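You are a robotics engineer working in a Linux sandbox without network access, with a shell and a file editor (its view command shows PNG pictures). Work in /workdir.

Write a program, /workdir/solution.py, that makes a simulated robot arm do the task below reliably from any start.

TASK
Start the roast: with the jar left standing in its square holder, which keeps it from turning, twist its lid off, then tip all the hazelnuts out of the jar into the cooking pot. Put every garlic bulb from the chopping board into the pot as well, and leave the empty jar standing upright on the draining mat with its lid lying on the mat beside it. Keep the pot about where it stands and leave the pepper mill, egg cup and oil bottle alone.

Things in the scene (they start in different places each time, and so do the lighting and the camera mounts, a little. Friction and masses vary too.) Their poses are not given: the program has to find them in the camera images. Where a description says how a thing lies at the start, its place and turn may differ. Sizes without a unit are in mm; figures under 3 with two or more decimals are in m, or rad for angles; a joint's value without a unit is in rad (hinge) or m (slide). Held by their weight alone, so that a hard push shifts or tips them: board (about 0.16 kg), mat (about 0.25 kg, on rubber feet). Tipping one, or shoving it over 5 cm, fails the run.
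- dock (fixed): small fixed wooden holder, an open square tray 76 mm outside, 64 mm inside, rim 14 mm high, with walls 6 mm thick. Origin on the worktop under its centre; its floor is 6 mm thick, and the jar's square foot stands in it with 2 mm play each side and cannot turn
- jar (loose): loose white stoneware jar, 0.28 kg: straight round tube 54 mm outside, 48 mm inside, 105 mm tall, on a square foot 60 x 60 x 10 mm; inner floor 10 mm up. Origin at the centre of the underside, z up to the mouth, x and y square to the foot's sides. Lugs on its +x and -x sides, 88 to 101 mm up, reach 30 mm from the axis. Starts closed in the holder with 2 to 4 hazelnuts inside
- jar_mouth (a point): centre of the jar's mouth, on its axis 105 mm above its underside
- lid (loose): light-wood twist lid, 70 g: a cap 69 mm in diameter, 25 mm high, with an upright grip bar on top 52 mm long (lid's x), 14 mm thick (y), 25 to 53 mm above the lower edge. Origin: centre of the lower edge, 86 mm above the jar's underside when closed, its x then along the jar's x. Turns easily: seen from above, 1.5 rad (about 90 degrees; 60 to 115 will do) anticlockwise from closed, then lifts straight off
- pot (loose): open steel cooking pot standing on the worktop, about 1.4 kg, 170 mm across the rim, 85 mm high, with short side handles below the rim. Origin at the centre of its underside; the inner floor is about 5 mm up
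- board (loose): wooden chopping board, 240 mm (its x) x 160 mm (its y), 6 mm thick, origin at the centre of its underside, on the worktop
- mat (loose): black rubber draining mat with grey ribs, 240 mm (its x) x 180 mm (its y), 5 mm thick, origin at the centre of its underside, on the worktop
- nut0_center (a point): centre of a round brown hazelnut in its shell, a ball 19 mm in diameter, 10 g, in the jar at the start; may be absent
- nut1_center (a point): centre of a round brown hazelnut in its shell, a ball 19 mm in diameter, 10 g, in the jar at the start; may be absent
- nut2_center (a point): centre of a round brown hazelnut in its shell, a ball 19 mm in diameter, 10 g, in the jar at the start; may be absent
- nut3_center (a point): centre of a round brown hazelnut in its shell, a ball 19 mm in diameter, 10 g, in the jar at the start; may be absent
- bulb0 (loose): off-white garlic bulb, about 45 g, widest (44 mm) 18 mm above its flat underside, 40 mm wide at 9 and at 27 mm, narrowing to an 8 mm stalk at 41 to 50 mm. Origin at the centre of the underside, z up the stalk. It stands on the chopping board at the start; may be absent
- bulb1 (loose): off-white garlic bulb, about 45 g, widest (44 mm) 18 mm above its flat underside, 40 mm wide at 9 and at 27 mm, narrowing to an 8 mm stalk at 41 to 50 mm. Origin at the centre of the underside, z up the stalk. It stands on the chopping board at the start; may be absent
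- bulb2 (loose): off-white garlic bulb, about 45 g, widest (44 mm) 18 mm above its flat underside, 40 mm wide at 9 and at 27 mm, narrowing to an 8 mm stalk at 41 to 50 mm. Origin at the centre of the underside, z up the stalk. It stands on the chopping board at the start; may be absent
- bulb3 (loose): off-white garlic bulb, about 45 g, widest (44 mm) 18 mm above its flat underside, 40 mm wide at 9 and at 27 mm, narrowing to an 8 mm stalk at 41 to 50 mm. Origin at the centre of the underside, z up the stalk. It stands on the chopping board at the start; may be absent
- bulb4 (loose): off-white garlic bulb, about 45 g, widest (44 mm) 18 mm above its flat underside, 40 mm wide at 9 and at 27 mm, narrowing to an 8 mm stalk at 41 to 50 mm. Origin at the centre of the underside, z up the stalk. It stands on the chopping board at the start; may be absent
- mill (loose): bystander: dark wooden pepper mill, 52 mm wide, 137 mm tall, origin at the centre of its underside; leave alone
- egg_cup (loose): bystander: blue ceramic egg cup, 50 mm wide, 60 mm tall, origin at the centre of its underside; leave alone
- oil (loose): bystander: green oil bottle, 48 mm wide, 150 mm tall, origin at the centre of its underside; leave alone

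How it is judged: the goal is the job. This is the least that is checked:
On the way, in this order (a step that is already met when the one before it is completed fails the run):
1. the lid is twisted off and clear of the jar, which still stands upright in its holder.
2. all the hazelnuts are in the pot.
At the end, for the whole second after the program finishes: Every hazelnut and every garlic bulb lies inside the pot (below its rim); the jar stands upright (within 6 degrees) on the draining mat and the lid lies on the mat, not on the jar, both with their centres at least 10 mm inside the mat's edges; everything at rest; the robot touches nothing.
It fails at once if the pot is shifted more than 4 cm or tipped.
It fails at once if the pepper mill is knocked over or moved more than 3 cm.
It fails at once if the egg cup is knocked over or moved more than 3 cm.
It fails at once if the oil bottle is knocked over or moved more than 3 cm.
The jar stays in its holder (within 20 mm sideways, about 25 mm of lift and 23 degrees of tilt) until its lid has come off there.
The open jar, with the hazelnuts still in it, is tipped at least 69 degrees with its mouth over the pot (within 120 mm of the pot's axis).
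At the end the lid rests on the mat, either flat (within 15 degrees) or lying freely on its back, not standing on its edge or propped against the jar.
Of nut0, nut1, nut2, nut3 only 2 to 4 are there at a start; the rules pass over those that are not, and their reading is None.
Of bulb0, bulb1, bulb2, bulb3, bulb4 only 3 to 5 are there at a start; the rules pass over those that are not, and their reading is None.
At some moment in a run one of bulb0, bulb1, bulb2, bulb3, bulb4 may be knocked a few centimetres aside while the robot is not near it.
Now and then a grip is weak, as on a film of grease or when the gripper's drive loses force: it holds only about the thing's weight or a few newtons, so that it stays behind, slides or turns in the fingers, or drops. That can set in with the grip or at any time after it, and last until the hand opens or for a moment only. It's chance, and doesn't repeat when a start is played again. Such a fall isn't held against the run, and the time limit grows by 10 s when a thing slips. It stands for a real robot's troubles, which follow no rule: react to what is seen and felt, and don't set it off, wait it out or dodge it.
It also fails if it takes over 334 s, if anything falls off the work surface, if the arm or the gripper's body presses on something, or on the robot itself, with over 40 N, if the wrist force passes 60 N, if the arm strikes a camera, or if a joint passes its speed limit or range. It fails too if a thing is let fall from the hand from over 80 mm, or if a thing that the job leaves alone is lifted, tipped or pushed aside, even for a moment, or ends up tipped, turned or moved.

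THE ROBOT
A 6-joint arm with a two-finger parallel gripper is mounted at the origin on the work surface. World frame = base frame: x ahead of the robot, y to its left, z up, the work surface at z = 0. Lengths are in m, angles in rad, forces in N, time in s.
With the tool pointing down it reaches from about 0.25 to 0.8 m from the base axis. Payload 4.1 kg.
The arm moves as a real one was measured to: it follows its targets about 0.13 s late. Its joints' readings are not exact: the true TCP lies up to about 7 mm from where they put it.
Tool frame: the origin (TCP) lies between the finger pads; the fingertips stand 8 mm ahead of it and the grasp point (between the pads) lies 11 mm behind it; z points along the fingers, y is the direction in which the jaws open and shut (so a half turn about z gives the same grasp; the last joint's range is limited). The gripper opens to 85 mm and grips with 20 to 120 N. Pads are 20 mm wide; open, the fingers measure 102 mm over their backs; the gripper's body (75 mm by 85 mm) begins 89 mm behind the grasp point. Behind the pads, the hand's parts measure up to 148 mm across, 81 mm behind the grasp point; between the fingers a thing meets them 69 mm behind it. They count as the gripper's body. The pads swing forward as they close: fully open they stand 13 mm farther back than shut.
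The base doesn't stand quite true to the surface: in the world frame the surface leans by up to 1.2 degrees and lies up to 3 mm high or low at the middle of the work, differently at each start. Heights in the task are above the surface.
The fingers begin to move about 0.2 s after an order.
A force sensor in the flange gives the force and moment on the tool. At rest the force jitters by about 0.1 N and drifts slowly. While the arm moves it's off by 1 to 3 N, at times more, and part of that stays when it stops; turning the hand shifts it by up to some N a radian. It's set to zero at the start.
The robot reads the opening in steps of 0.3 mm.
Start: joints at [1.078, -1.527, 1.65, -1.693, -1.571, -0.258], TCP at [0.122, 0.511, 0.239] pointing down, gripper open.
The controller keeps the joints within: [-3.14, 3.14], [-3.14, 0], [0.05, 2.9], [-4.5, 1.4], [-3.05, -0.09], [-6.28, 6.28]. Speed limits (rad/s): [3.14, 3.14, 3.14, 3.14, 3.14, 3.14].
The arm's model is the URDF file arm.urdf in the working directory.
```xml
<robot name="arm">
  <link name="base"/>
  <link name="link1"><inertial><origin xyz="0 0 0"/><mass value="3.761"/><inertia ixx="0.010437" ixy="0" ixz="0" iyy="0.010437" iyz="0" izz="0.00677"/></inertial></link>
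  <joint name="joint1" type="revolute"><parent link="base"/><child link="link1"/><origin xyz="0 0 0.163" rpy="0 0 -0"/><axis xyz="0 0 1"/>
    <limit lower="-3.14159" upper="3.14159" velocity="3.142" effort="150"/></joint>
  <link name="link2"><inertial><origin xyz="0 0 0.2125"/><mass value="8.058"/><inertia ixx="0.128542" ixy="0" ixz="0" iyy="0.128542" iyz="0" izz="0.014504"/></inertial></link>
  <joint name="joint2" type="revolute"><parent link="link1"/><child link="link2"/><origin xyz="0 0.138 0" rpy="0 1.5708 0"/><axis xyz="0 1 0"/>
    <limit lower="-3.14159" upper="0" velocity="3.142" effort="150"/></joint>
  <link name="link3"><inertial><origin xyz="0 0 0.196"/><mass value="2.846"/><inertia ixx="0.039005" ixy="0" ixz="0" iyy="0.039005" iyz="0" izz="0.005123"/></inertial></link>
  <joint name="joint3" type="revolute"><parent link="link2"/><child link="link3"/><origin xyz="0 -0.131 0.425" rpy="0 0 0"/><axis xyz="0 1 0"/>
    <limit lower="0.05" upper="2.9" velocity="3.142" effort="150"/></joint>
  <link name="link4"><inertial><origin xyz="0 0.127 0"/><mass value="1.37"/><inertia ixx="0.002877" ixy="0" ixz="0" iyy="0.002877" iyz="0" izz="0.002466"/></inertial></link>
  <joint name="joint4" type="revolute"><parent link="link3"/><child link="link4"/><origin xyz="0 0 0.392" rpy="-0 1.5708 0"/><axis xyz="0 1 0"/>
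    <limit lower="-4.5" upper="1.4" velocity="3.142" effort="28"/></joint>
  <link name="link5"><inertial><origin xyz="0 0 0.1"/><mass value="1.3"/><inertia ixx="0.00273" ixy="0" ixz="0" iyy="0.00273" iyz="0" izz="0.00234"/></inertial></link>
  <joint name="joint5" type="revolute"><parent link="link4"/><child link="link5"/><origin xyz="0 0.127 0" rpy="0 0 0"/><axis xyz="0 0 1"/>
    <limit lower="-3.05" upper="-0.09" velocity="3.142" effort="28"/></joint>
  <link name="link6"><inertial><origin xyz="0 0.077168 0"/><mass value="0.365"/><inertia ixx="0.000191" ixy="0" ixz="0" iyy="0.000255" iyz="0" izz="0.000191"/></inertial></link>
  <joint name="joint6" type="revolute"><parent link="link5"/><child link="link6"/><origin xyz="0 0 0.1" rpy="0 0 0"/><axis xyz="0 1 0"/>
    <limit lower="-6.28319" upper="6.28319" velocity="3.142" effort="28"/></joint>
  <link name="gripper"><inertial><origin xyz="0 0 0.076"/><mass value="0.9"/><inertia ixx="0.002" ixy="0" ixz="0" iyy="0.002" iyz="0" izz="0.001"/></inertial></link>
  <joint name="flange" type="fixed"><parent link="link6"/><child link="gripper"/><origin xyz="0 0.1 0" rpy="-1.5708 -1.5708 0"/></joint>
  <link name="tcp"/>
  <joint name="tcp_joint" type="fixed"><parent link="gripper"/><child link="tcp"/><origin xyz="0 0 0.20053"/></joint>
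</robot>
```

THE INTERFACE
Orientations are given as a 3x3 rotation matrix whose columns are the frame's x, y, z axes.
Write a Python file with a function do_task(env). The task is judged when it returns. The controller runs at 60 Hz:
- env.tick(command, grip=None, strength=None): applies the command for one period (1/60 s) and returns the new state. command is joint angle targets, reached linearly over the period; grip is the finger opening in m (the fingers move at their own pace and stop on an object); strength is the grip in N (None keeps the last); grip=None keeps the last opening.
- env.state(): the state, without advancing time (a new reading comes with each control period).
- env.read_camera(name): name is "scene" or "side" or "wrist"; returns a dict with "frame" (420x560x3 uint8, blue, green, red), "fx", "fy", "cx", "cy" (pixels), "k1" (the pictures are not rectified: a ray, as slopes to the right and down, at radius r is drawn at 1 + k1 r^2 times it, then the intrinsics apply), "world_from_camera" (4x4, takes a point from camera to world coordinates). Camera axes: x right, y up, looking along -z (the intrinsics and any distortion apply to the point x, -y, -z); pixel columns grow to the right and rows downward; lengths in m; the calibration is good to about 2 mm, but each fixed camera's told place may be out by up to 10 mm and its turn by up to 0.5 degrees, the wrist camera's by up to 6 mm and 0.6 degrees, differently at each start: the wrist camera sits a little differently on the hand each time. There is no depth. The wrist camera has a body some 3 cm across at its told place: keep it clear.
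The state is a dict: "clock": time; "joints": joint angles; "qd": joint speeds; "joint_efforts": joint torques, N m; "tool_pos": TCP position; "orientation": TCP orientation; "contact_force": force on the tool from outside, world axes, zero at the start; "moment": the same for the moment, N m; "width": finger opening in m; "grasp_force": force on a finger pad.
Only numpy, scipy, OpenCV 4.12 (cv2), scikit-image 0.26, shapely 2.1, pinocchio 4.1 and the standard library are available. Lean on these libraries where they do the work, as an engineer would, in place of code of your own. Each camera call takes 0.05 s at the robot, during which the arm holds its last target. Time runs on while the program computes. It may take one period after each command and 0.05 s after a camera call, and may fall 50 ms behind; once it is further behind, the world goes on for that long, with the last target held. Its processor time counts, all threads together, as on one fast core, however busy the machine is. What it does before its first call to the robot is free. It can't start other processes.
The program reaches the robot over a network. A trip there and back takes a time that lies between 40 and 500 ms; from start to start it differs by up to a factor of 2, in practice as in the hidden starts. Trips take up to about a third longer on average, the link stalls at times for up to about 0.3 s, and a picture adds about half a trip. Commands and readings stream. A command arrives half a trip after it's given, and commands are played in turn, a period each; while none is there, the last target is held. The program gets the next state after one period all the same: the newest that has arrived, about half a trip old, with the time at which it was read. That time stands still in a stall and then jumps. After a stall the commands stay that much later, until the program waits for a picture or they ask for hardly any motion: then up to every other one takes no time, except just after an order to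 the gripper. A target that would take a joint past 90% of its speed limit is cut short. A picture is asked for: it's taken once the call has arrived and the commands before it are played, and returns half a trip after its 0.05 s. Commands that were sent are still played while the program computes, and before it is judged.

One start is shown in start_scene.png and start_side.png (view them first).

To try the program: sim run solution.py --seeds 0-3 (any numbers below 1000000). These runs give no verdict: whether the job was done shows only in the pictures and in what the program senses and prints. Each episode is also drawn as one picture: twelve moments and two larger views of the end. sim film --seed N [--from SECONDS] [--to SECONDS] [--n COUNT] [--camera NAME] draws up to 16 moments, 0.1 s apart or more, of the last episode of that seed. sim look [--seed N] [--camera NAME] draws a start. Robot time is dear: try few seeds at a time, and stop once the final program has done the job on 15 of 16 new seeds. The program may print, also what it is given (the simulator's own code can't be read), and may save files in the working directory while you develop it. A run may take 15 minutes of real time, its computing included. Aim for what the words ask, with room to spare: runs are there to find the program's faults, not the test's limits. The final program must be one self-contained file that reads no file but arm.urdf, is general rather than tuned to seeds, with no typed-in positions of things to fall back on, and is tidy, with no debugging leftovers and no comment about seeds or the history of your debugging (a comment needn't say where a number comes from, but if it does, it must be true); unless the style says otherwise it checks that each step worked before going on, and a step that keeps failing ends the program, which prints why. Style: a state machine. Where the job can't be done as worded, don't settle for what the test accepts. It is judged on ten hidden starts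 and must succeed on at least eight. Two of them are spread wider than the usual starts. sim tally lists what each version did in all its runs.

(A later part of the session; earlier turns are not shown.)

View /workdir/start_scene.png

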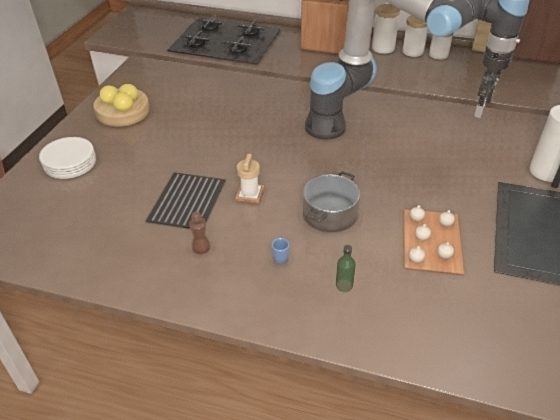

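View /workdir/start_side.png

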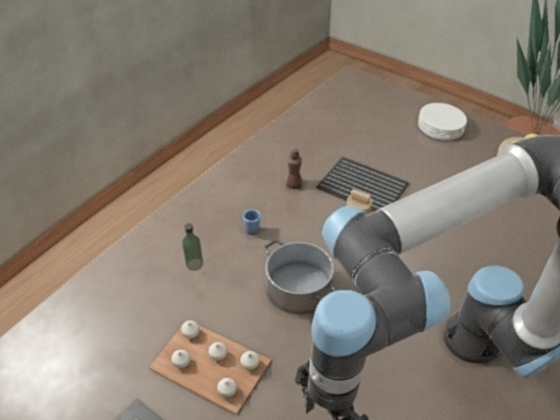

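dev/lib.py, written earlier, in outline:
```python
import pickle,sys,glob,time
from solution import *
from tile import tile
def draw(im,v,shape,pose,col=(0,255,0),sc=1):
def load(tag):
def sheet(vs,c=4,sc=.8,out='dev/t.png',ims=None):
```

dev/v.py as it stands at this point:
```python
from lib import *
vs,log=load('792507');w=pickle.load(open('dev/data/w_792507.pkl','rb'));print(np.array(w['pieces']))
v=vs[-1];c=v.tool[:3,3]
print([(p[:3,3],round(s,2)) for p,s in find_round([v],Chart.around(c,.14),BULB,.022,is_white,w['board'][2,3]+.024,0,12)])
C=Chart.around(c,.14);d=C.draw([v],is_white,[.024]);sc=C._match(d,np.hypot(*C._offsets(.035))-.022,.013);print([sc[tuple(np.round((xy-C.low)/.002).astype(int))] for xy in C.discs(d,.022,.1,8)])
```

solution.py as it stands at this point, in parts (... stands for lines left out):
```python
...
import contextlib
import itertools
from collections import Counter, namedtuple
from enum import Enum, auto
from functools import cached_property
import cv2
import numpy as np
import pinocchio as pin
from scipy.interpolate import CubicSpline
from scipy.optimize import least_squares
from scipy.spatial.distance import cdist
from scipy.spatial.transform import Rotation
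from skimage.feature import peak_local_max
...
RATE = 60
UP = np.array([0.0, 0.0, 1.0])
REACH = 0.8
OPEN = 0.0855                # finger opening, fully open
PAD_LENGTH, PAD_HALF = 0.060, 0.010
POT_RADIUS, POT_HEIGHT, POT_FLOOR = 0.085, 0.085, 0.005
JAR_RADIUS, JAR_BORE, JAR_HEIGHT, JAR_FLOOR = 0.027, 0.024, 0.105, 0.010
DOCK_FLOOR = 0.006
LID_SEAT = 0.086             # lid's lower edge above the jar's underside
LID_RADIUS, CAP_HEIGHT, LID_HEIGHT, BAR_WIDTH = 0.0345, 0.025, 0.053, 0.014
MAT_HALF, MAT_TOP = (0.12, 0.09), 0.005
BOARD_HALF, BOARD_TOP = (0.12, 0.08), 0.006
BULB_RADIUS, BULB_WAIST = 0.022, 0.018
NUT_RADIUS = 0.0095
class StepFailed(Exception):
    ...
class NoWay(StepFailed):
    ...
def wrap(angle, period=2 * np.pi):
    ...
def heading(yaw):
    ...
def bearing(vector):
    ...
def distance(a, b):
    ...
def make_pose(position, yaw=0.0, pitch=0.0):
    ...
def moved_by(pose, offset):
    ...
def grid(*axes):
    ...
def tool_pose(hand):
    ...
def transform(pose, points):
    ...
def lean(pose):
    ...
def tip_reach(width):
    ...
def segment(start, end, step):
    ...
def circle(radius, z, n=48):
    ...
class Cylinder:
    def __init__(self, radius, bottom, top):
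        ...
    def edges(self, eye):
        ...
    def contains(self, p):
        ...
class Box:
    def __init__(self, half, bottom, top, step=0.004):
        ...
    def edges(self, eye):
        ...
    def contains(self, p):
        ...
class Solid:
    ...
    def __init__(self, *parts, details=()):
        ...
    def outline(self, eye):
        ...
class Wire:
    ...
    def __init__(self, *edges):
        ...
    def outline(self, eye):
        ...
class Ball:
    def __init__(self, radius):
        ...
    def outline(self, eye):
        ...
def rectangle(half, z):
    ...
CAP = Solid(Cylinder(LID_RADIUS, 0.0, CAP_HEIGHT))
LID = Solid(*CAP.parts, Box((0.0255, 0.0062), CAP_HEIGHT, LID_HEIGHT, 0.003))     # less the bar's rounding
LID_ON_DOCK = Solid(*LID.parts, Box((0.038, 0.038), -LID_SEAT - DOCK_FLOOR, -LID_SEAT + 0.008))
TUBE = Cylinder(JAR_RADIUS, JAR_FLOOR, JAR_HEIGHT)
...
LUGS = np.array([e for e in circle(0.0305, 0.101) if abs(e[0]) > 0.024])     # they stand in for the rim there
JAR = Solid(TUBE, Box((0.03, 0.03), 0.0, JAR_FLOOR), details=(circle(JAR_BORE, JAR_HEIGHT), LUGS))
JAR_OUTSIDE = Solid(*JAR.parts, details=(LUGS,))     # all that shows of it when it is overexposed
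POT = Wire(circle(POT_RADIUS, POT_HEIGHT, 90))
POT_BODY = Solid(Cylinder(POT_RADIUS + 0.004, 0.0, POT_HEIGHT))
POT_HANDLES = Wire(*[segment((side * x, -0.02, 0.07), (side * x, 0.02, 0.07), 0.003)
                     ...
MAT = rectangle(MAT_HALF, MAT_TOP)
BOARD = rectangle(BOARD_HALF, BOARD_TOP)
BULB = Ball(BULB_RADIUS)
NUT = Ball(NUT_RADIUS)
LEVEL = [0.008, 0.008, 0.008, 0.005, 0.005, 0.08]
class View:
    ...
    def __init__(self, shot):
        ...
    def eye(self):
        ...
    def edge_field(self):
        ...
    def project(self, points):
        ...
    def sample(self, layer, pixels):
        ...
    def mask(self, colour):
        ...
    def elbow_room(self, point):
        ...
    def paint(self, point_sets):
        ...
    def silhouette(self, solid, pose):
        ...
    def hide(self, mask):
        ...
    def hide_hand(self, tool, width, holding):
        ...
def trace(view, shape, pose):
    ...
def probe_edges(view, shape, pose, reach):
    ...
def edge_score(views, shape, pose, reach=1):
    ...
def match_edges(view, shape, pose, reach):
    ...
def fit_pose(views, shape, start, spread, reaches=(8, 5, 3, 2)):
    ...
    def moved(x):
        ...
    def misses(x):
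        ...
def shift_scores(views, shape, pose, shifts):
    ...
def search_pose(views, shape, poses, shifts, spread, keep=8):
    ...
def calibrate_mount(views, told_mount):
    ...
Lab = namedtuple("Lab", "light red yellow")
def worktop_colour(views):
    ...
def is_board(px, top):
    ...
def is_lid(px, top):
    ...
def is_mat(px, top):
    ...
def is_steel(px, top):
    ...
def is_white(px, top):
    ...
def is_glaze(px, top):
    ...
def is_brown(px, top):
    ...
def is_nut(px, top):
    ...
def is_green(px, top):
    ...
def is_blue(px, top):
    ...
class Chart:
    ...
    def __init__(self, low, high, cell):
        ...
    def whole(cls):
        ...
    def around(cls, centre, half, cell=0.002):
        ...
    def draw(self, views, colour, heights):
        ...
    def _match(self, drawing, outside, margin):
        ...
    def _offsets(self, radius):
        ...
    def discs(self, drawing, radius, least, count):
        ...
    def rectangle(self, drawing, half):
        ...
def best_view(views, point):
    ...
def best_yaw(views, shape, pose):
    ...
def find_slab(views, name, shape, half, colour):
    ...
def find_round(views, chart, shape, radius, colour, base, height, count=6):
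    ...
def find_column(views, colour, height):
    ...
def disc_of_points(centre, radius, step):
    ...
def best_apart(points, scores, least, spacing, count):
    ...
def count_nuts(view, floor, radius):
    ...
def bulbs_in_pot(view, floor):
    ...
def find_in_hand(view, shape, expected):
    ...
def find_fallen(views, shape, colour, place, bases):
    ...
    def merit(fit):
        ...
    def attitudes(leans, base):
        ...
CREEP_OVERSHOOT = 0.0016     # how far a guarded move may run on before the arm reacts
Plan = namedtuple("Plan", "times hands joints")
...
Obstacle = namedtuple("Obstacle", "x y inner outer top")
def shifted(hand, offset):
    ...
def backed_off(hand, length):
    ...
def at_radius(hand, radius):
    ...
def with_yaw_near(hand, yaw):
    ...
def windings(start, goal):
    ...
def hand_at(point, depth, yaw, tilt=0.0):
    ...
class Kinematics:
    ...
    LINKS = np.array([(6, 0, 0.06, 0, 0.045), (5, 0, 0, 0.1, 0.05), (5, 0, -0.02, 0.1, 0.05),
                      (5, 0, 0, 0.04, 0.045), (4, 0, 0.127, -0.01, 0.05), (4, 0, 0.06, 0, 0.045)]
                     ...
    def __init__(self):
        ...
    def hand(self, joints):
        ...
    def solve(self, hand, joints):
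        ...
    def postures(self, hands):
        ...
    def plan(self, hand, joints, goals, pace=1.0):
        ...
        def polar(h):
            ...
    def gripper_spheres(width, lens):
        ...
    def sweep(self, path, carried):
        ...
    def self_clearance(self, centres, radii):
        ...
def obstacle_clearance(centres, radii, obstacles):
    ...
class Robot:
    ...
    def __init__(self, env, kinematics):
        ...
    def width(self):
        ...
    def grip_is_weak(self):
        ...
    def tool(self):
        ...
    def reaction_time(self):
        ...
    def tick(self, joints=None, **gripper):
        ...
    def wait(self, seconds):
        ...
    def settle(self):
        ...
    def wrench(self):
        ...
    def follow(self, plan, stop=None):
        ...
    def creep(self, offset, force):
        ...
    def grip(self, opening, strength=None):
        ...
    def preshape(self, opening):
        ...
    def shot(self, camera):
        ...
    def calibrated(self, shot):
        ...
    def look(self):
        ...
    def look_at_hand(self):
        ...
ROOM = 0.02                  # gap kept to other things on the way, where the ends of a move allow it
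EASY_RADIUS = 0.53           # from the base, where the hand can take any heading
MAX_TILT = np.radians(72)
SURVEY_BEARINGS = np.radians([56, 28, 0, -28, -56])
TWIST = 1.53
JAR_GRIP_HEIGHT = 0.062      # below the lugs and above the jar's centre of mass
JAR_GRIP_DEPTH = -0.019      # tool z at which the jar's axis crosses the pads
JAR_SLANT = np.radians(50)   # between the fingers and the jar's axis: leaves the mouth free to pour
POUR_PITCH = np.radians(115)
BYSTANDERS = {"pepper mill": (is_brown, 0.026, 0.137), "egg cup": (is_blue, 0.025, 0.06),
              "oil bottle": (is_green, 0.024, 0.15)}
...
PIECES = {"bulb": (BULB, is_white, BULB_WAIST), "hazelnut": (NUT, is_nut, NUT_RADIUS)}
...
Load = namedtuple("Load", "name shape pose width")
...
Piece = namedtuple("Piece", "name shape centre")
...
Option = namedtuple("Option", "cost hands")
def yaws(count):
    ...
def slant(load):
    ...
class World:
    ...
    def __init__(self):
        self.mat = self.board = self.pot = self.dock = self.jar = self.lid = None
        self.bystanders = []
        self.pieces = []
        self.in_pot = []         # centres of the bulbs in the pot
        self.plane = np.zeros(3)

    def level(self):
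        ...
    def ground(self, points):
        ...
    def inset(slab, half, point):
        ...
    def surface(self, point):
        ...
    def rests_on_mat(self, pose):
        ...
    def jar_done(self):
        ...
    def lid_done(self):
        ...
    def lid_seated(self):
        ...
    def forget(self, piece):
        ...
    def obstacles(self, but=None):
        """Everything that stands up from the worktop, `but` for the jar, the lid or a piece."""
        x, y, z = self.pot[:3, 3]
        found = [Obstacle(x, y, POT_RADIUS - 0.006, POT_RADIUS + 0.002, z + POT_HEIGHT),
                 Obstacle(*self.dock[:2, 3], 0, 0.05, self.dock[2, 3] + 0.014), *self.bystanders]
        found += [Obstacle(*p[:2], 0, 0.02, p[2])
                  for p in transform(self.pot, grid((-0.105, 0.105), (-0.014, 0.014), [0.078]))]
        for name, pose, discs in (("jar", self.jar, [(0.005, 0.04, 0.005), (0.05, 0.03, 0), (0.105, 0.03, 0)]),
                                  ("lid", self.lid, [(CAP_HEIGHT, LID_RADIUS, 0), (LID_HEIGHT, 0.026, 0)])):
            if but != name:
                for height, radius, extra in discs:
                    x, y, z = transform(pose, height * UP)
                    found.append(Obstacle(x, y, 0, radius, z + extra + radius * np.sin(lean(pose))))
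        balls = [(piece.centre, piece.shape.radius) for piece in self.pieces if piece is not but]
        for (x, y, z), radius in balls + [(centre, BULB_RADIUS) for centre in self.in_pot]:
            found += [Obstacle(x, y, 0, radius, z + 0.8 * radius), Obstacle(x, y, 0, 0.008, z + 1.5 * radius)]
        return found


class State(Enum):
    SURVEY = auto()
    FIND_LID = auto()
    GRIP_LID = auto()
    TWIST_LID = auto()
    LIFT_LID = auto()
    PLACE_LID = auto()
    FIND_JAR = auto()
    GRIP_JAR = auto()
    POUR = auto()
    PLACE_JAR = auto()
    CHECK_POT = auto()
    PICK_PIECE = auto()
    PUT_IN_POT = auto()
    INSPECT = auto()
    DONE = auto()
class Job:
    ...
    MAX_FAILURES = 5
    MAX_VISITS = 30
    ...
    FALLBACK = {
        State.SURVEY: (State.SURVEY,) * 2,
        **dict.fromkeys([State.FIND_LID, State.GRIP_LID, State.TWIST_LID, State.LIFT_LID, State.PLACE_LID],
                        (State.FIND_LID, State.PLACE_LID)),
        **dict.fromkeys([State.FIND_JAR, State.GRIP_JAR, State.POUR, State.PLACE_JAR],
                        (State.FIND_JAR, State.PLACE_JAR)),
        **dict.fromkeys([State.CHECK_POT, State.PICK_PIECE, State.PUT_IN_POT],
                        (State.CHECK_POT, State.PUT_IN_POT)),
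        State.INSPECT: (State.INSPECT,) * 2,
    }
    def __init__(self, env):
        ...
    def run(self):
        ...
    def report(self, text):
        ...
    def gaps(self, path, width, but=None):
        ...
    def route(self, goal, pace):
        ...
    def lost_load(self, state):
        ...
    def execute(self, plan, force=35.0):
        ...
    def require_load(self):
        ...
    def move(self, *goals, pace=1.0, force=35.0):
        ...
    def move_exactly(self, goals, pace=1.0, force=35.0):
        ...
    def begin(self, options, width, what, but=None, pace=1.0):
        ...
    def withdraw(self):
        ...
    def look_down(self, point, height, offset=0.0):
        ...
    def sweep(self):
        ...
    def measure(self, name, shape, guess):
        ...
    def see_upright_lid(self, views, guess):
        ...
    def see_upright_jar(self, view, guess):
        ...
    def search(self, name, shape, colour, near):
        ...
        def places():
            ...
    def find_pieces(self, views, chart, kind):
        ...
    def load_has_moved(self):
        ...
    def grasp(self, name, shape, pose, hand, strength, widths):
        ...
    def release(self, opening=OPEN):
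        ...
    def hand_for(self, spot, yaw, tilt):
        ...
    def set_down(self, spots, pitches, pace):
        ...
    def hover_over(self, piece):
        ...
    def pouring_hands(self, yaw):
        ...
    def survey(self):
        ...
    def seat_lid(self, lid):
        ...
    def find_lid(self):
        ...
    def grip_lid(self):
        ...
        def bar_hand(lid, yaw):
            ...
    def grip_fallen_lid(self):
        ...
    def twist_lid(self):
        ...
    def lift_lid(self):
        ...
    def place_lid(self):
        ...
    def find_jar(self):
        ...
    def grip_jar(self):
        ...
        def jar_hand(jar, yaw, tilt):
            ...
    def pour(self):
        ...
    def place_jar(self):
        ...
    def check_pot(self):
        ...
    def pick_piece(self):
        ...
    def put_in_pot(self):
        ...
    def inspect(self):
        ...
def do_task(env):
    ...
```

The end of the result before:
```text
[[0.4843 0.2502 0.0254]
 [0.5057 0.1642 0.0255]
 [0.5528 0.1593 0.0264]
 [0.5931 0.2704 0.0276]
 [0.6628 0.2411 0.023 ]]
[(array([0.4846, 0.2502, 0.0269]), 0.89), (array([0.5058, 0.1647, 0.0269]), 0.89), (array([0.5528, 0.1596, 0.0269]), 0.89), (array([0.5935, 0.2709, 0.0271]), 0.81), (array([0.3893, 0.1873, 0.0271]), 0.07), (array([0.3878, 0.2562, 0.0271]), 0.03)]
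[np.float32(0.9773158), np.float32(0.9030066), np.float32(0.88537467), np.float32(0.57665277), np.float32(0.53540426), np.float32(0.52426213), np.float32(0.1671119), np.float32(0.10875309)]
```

```bash
cd /workdir; cat > dev/v.py <<'E'
from lib import *
for f in sorted(glob.glob('dev/data/w_*.pkl')):
    tag=f[-10:-4];vs,log=load(tag);w=pickle.load(open(f,'rb'));lid=moved_by(w['dock'],.092*UP);s=tag
    for k,sh in ((10,LID_ON_DOCK),(11,LID)):
        fit=find_round([vs[k]],Chart.around(lid[:3,3],.07),CAP,LID_RADIUS,is_lid,lid[2,3],.025,1)[0];p,su=fit_pose([vs[k]],CAP,fit[0],LEVEL,(4,3,2))
        ys=np.arange(0,np.pi,.04);sc=np.array([edge_score([vs[k]],sh,make_pose(p[:3,3],bearing(lid[:3,0])+y),2) for y in ys]);near=abs(wrap(ys,np.pi))<.35
        s+=' | su %.2f d %s yaw %.2f  %.2f vs %.2f'%(su,np.round((p-lid)[:3,3]*1e3,1),wrap(ys[sc.argmax()],np.pi),sc[near].max(),sc[~near].max())
    i=np.argmax(log[:,10]<.02);m=log[i:i+200];s+=' F %.0f'%np.linalg.norm(m[:,4:7]-log[i-30,4:7],axis=1).max()
    print(s,len(w['bystanders']))
E
python dev/v.py
```

```text
681227 | su 0.84 d [-0. -0.  0.] yaw 0.00  0.69 vs 0.59 | su 0.79 d [-1.8 -0.3 -2.1] yaw 0.04  0.70 vs 0.60 F 11 3
694460 | su 0.89 d [-0.  0. -0.] yaw 0.00  0.71 vs 0.64 | su 0.84 d [-1.8 -0.8 -0.6] yaw 0.04  0.73 vs 0.62 F 11 3
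701500 | su 0.84 d [0. 0. 0.] yaw 0.00  0.73 vs 0.64 | su 0.78 d [-1.9  0.3 -1. ] yaw -0.02  0.68 vs 0.63 F 9 3
705182 | su 0.85 d [-0. -0. -0.] yaw 0.00  0.74 vs 0.65 | su 0.72 d [-1.4  0.6 -0.4] yaw 0.00  0.71 vs 0.58 F 13 3
728034 | su 0.74 d [-0.  -0.1 -0.3] yaw 0.00  0.73 vs 0.64 | su 0.78 d [-1.  -0.5 -0.3] yaw 0.04  0.69 vs 0.63 F 9 3
760712 | su 0.90 d [-0.  0. -0.] yaw 0.00  0.71 vs 0.61 | su 0.86 d [-0.9 -0.1 -0.8] yaw 0.00  0.67 vs 0.61 F 12 3
765386 | su 0.89 d [-0. -0.  0.] yaw 0.00  0.73 vs 0.63 | su 0.82 d [-1.5  0.4 -0.6] yaw 0.04  0.74 vs 0.61 F 13 3
778866 | su 0.85 d [0. 0. 0.] yaw 0.00  0.71 vs 0.57 | su 0.82 d [-1.6  0.3 -0.7] yaw -0.02  0.70 vs 0.55 F 13 3
782336 | su 0.85 d [-0. -0.  0.] yaw -0.02  0.70 vs 0.64 | su 0.80 d [-1.5  0.8  0.6] yaw 0.00  0.73 vs 0.61 F 8 3
783029 | su 0.90 d [-0.  0. -0.] yaw 0.00  0.73 vs 0.64 | su 0.86 d [-1.6  0.6  0.3] yaw -0.02  0.71 vs 0.59 F 11 3
785750 | su 0.81 d [0. 0. 0.] yaw -0.02  0.73 vs 0.63 | su 0.86 d [-0.7  0.8 -0.4] yaw 0.00  0.70 vs 0.61 F 9 3
792507 | su 0.90 d [-0. -0. -0.] yaw 0.00  0.73 vs 0.65 | su 0.84 d [-1.5  0.8 -0.1] yaw 0.04  0.73 vs 0.60 F 9 3
826580 | su 0.90 d [-0. -0.  0.] yaw -0.02  0.75 vs 0.65 | su 0.84 d [-1.4  0.3  0.3] yaw -0.02  0.75 vs 0.64 F 7 3
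831070 | su 0.86 d [0. 0. 0.] yaw -0.02  0.69 vs 0.63 | su 0.82 d [-1.6 -0.5 -1. ] yaw 0.00  0.72 vs 0.59 F 13 3
861769 | su 0.91 d [ 0. -0. -0.] yaw -0.06  0.74 vs 0.61 | su 0.86 d [-1.2 -1.6 -0.7] yaw -0.06  0.71 vs 0.58 F 9 3
901083 | su 0.80 d [ 0.  -0.  -0.1] yaw 0.00  0.70 vs 0.60 | su 0.84 d [-1.1 -0.5 -1.9] yaw 0.04  0.67 vs 0.56 F 13 3
904350 | su 0.82 d [-0. -0. -0.] yaw -0.02  0.73 vs 0.64 | su 0.85 d [-1.4  0.6 -0.1] yaw -0.06  0.74 vs 0.62 F 11 3
905554 | su 0.89 d [0. 0. 0.] yaw 0.00  0.73 vs 0.61 | su 0.88 d [-1.9 -0.1 -0.4] yaw 0.00  0.74 vs 0.61 F 11 3
```

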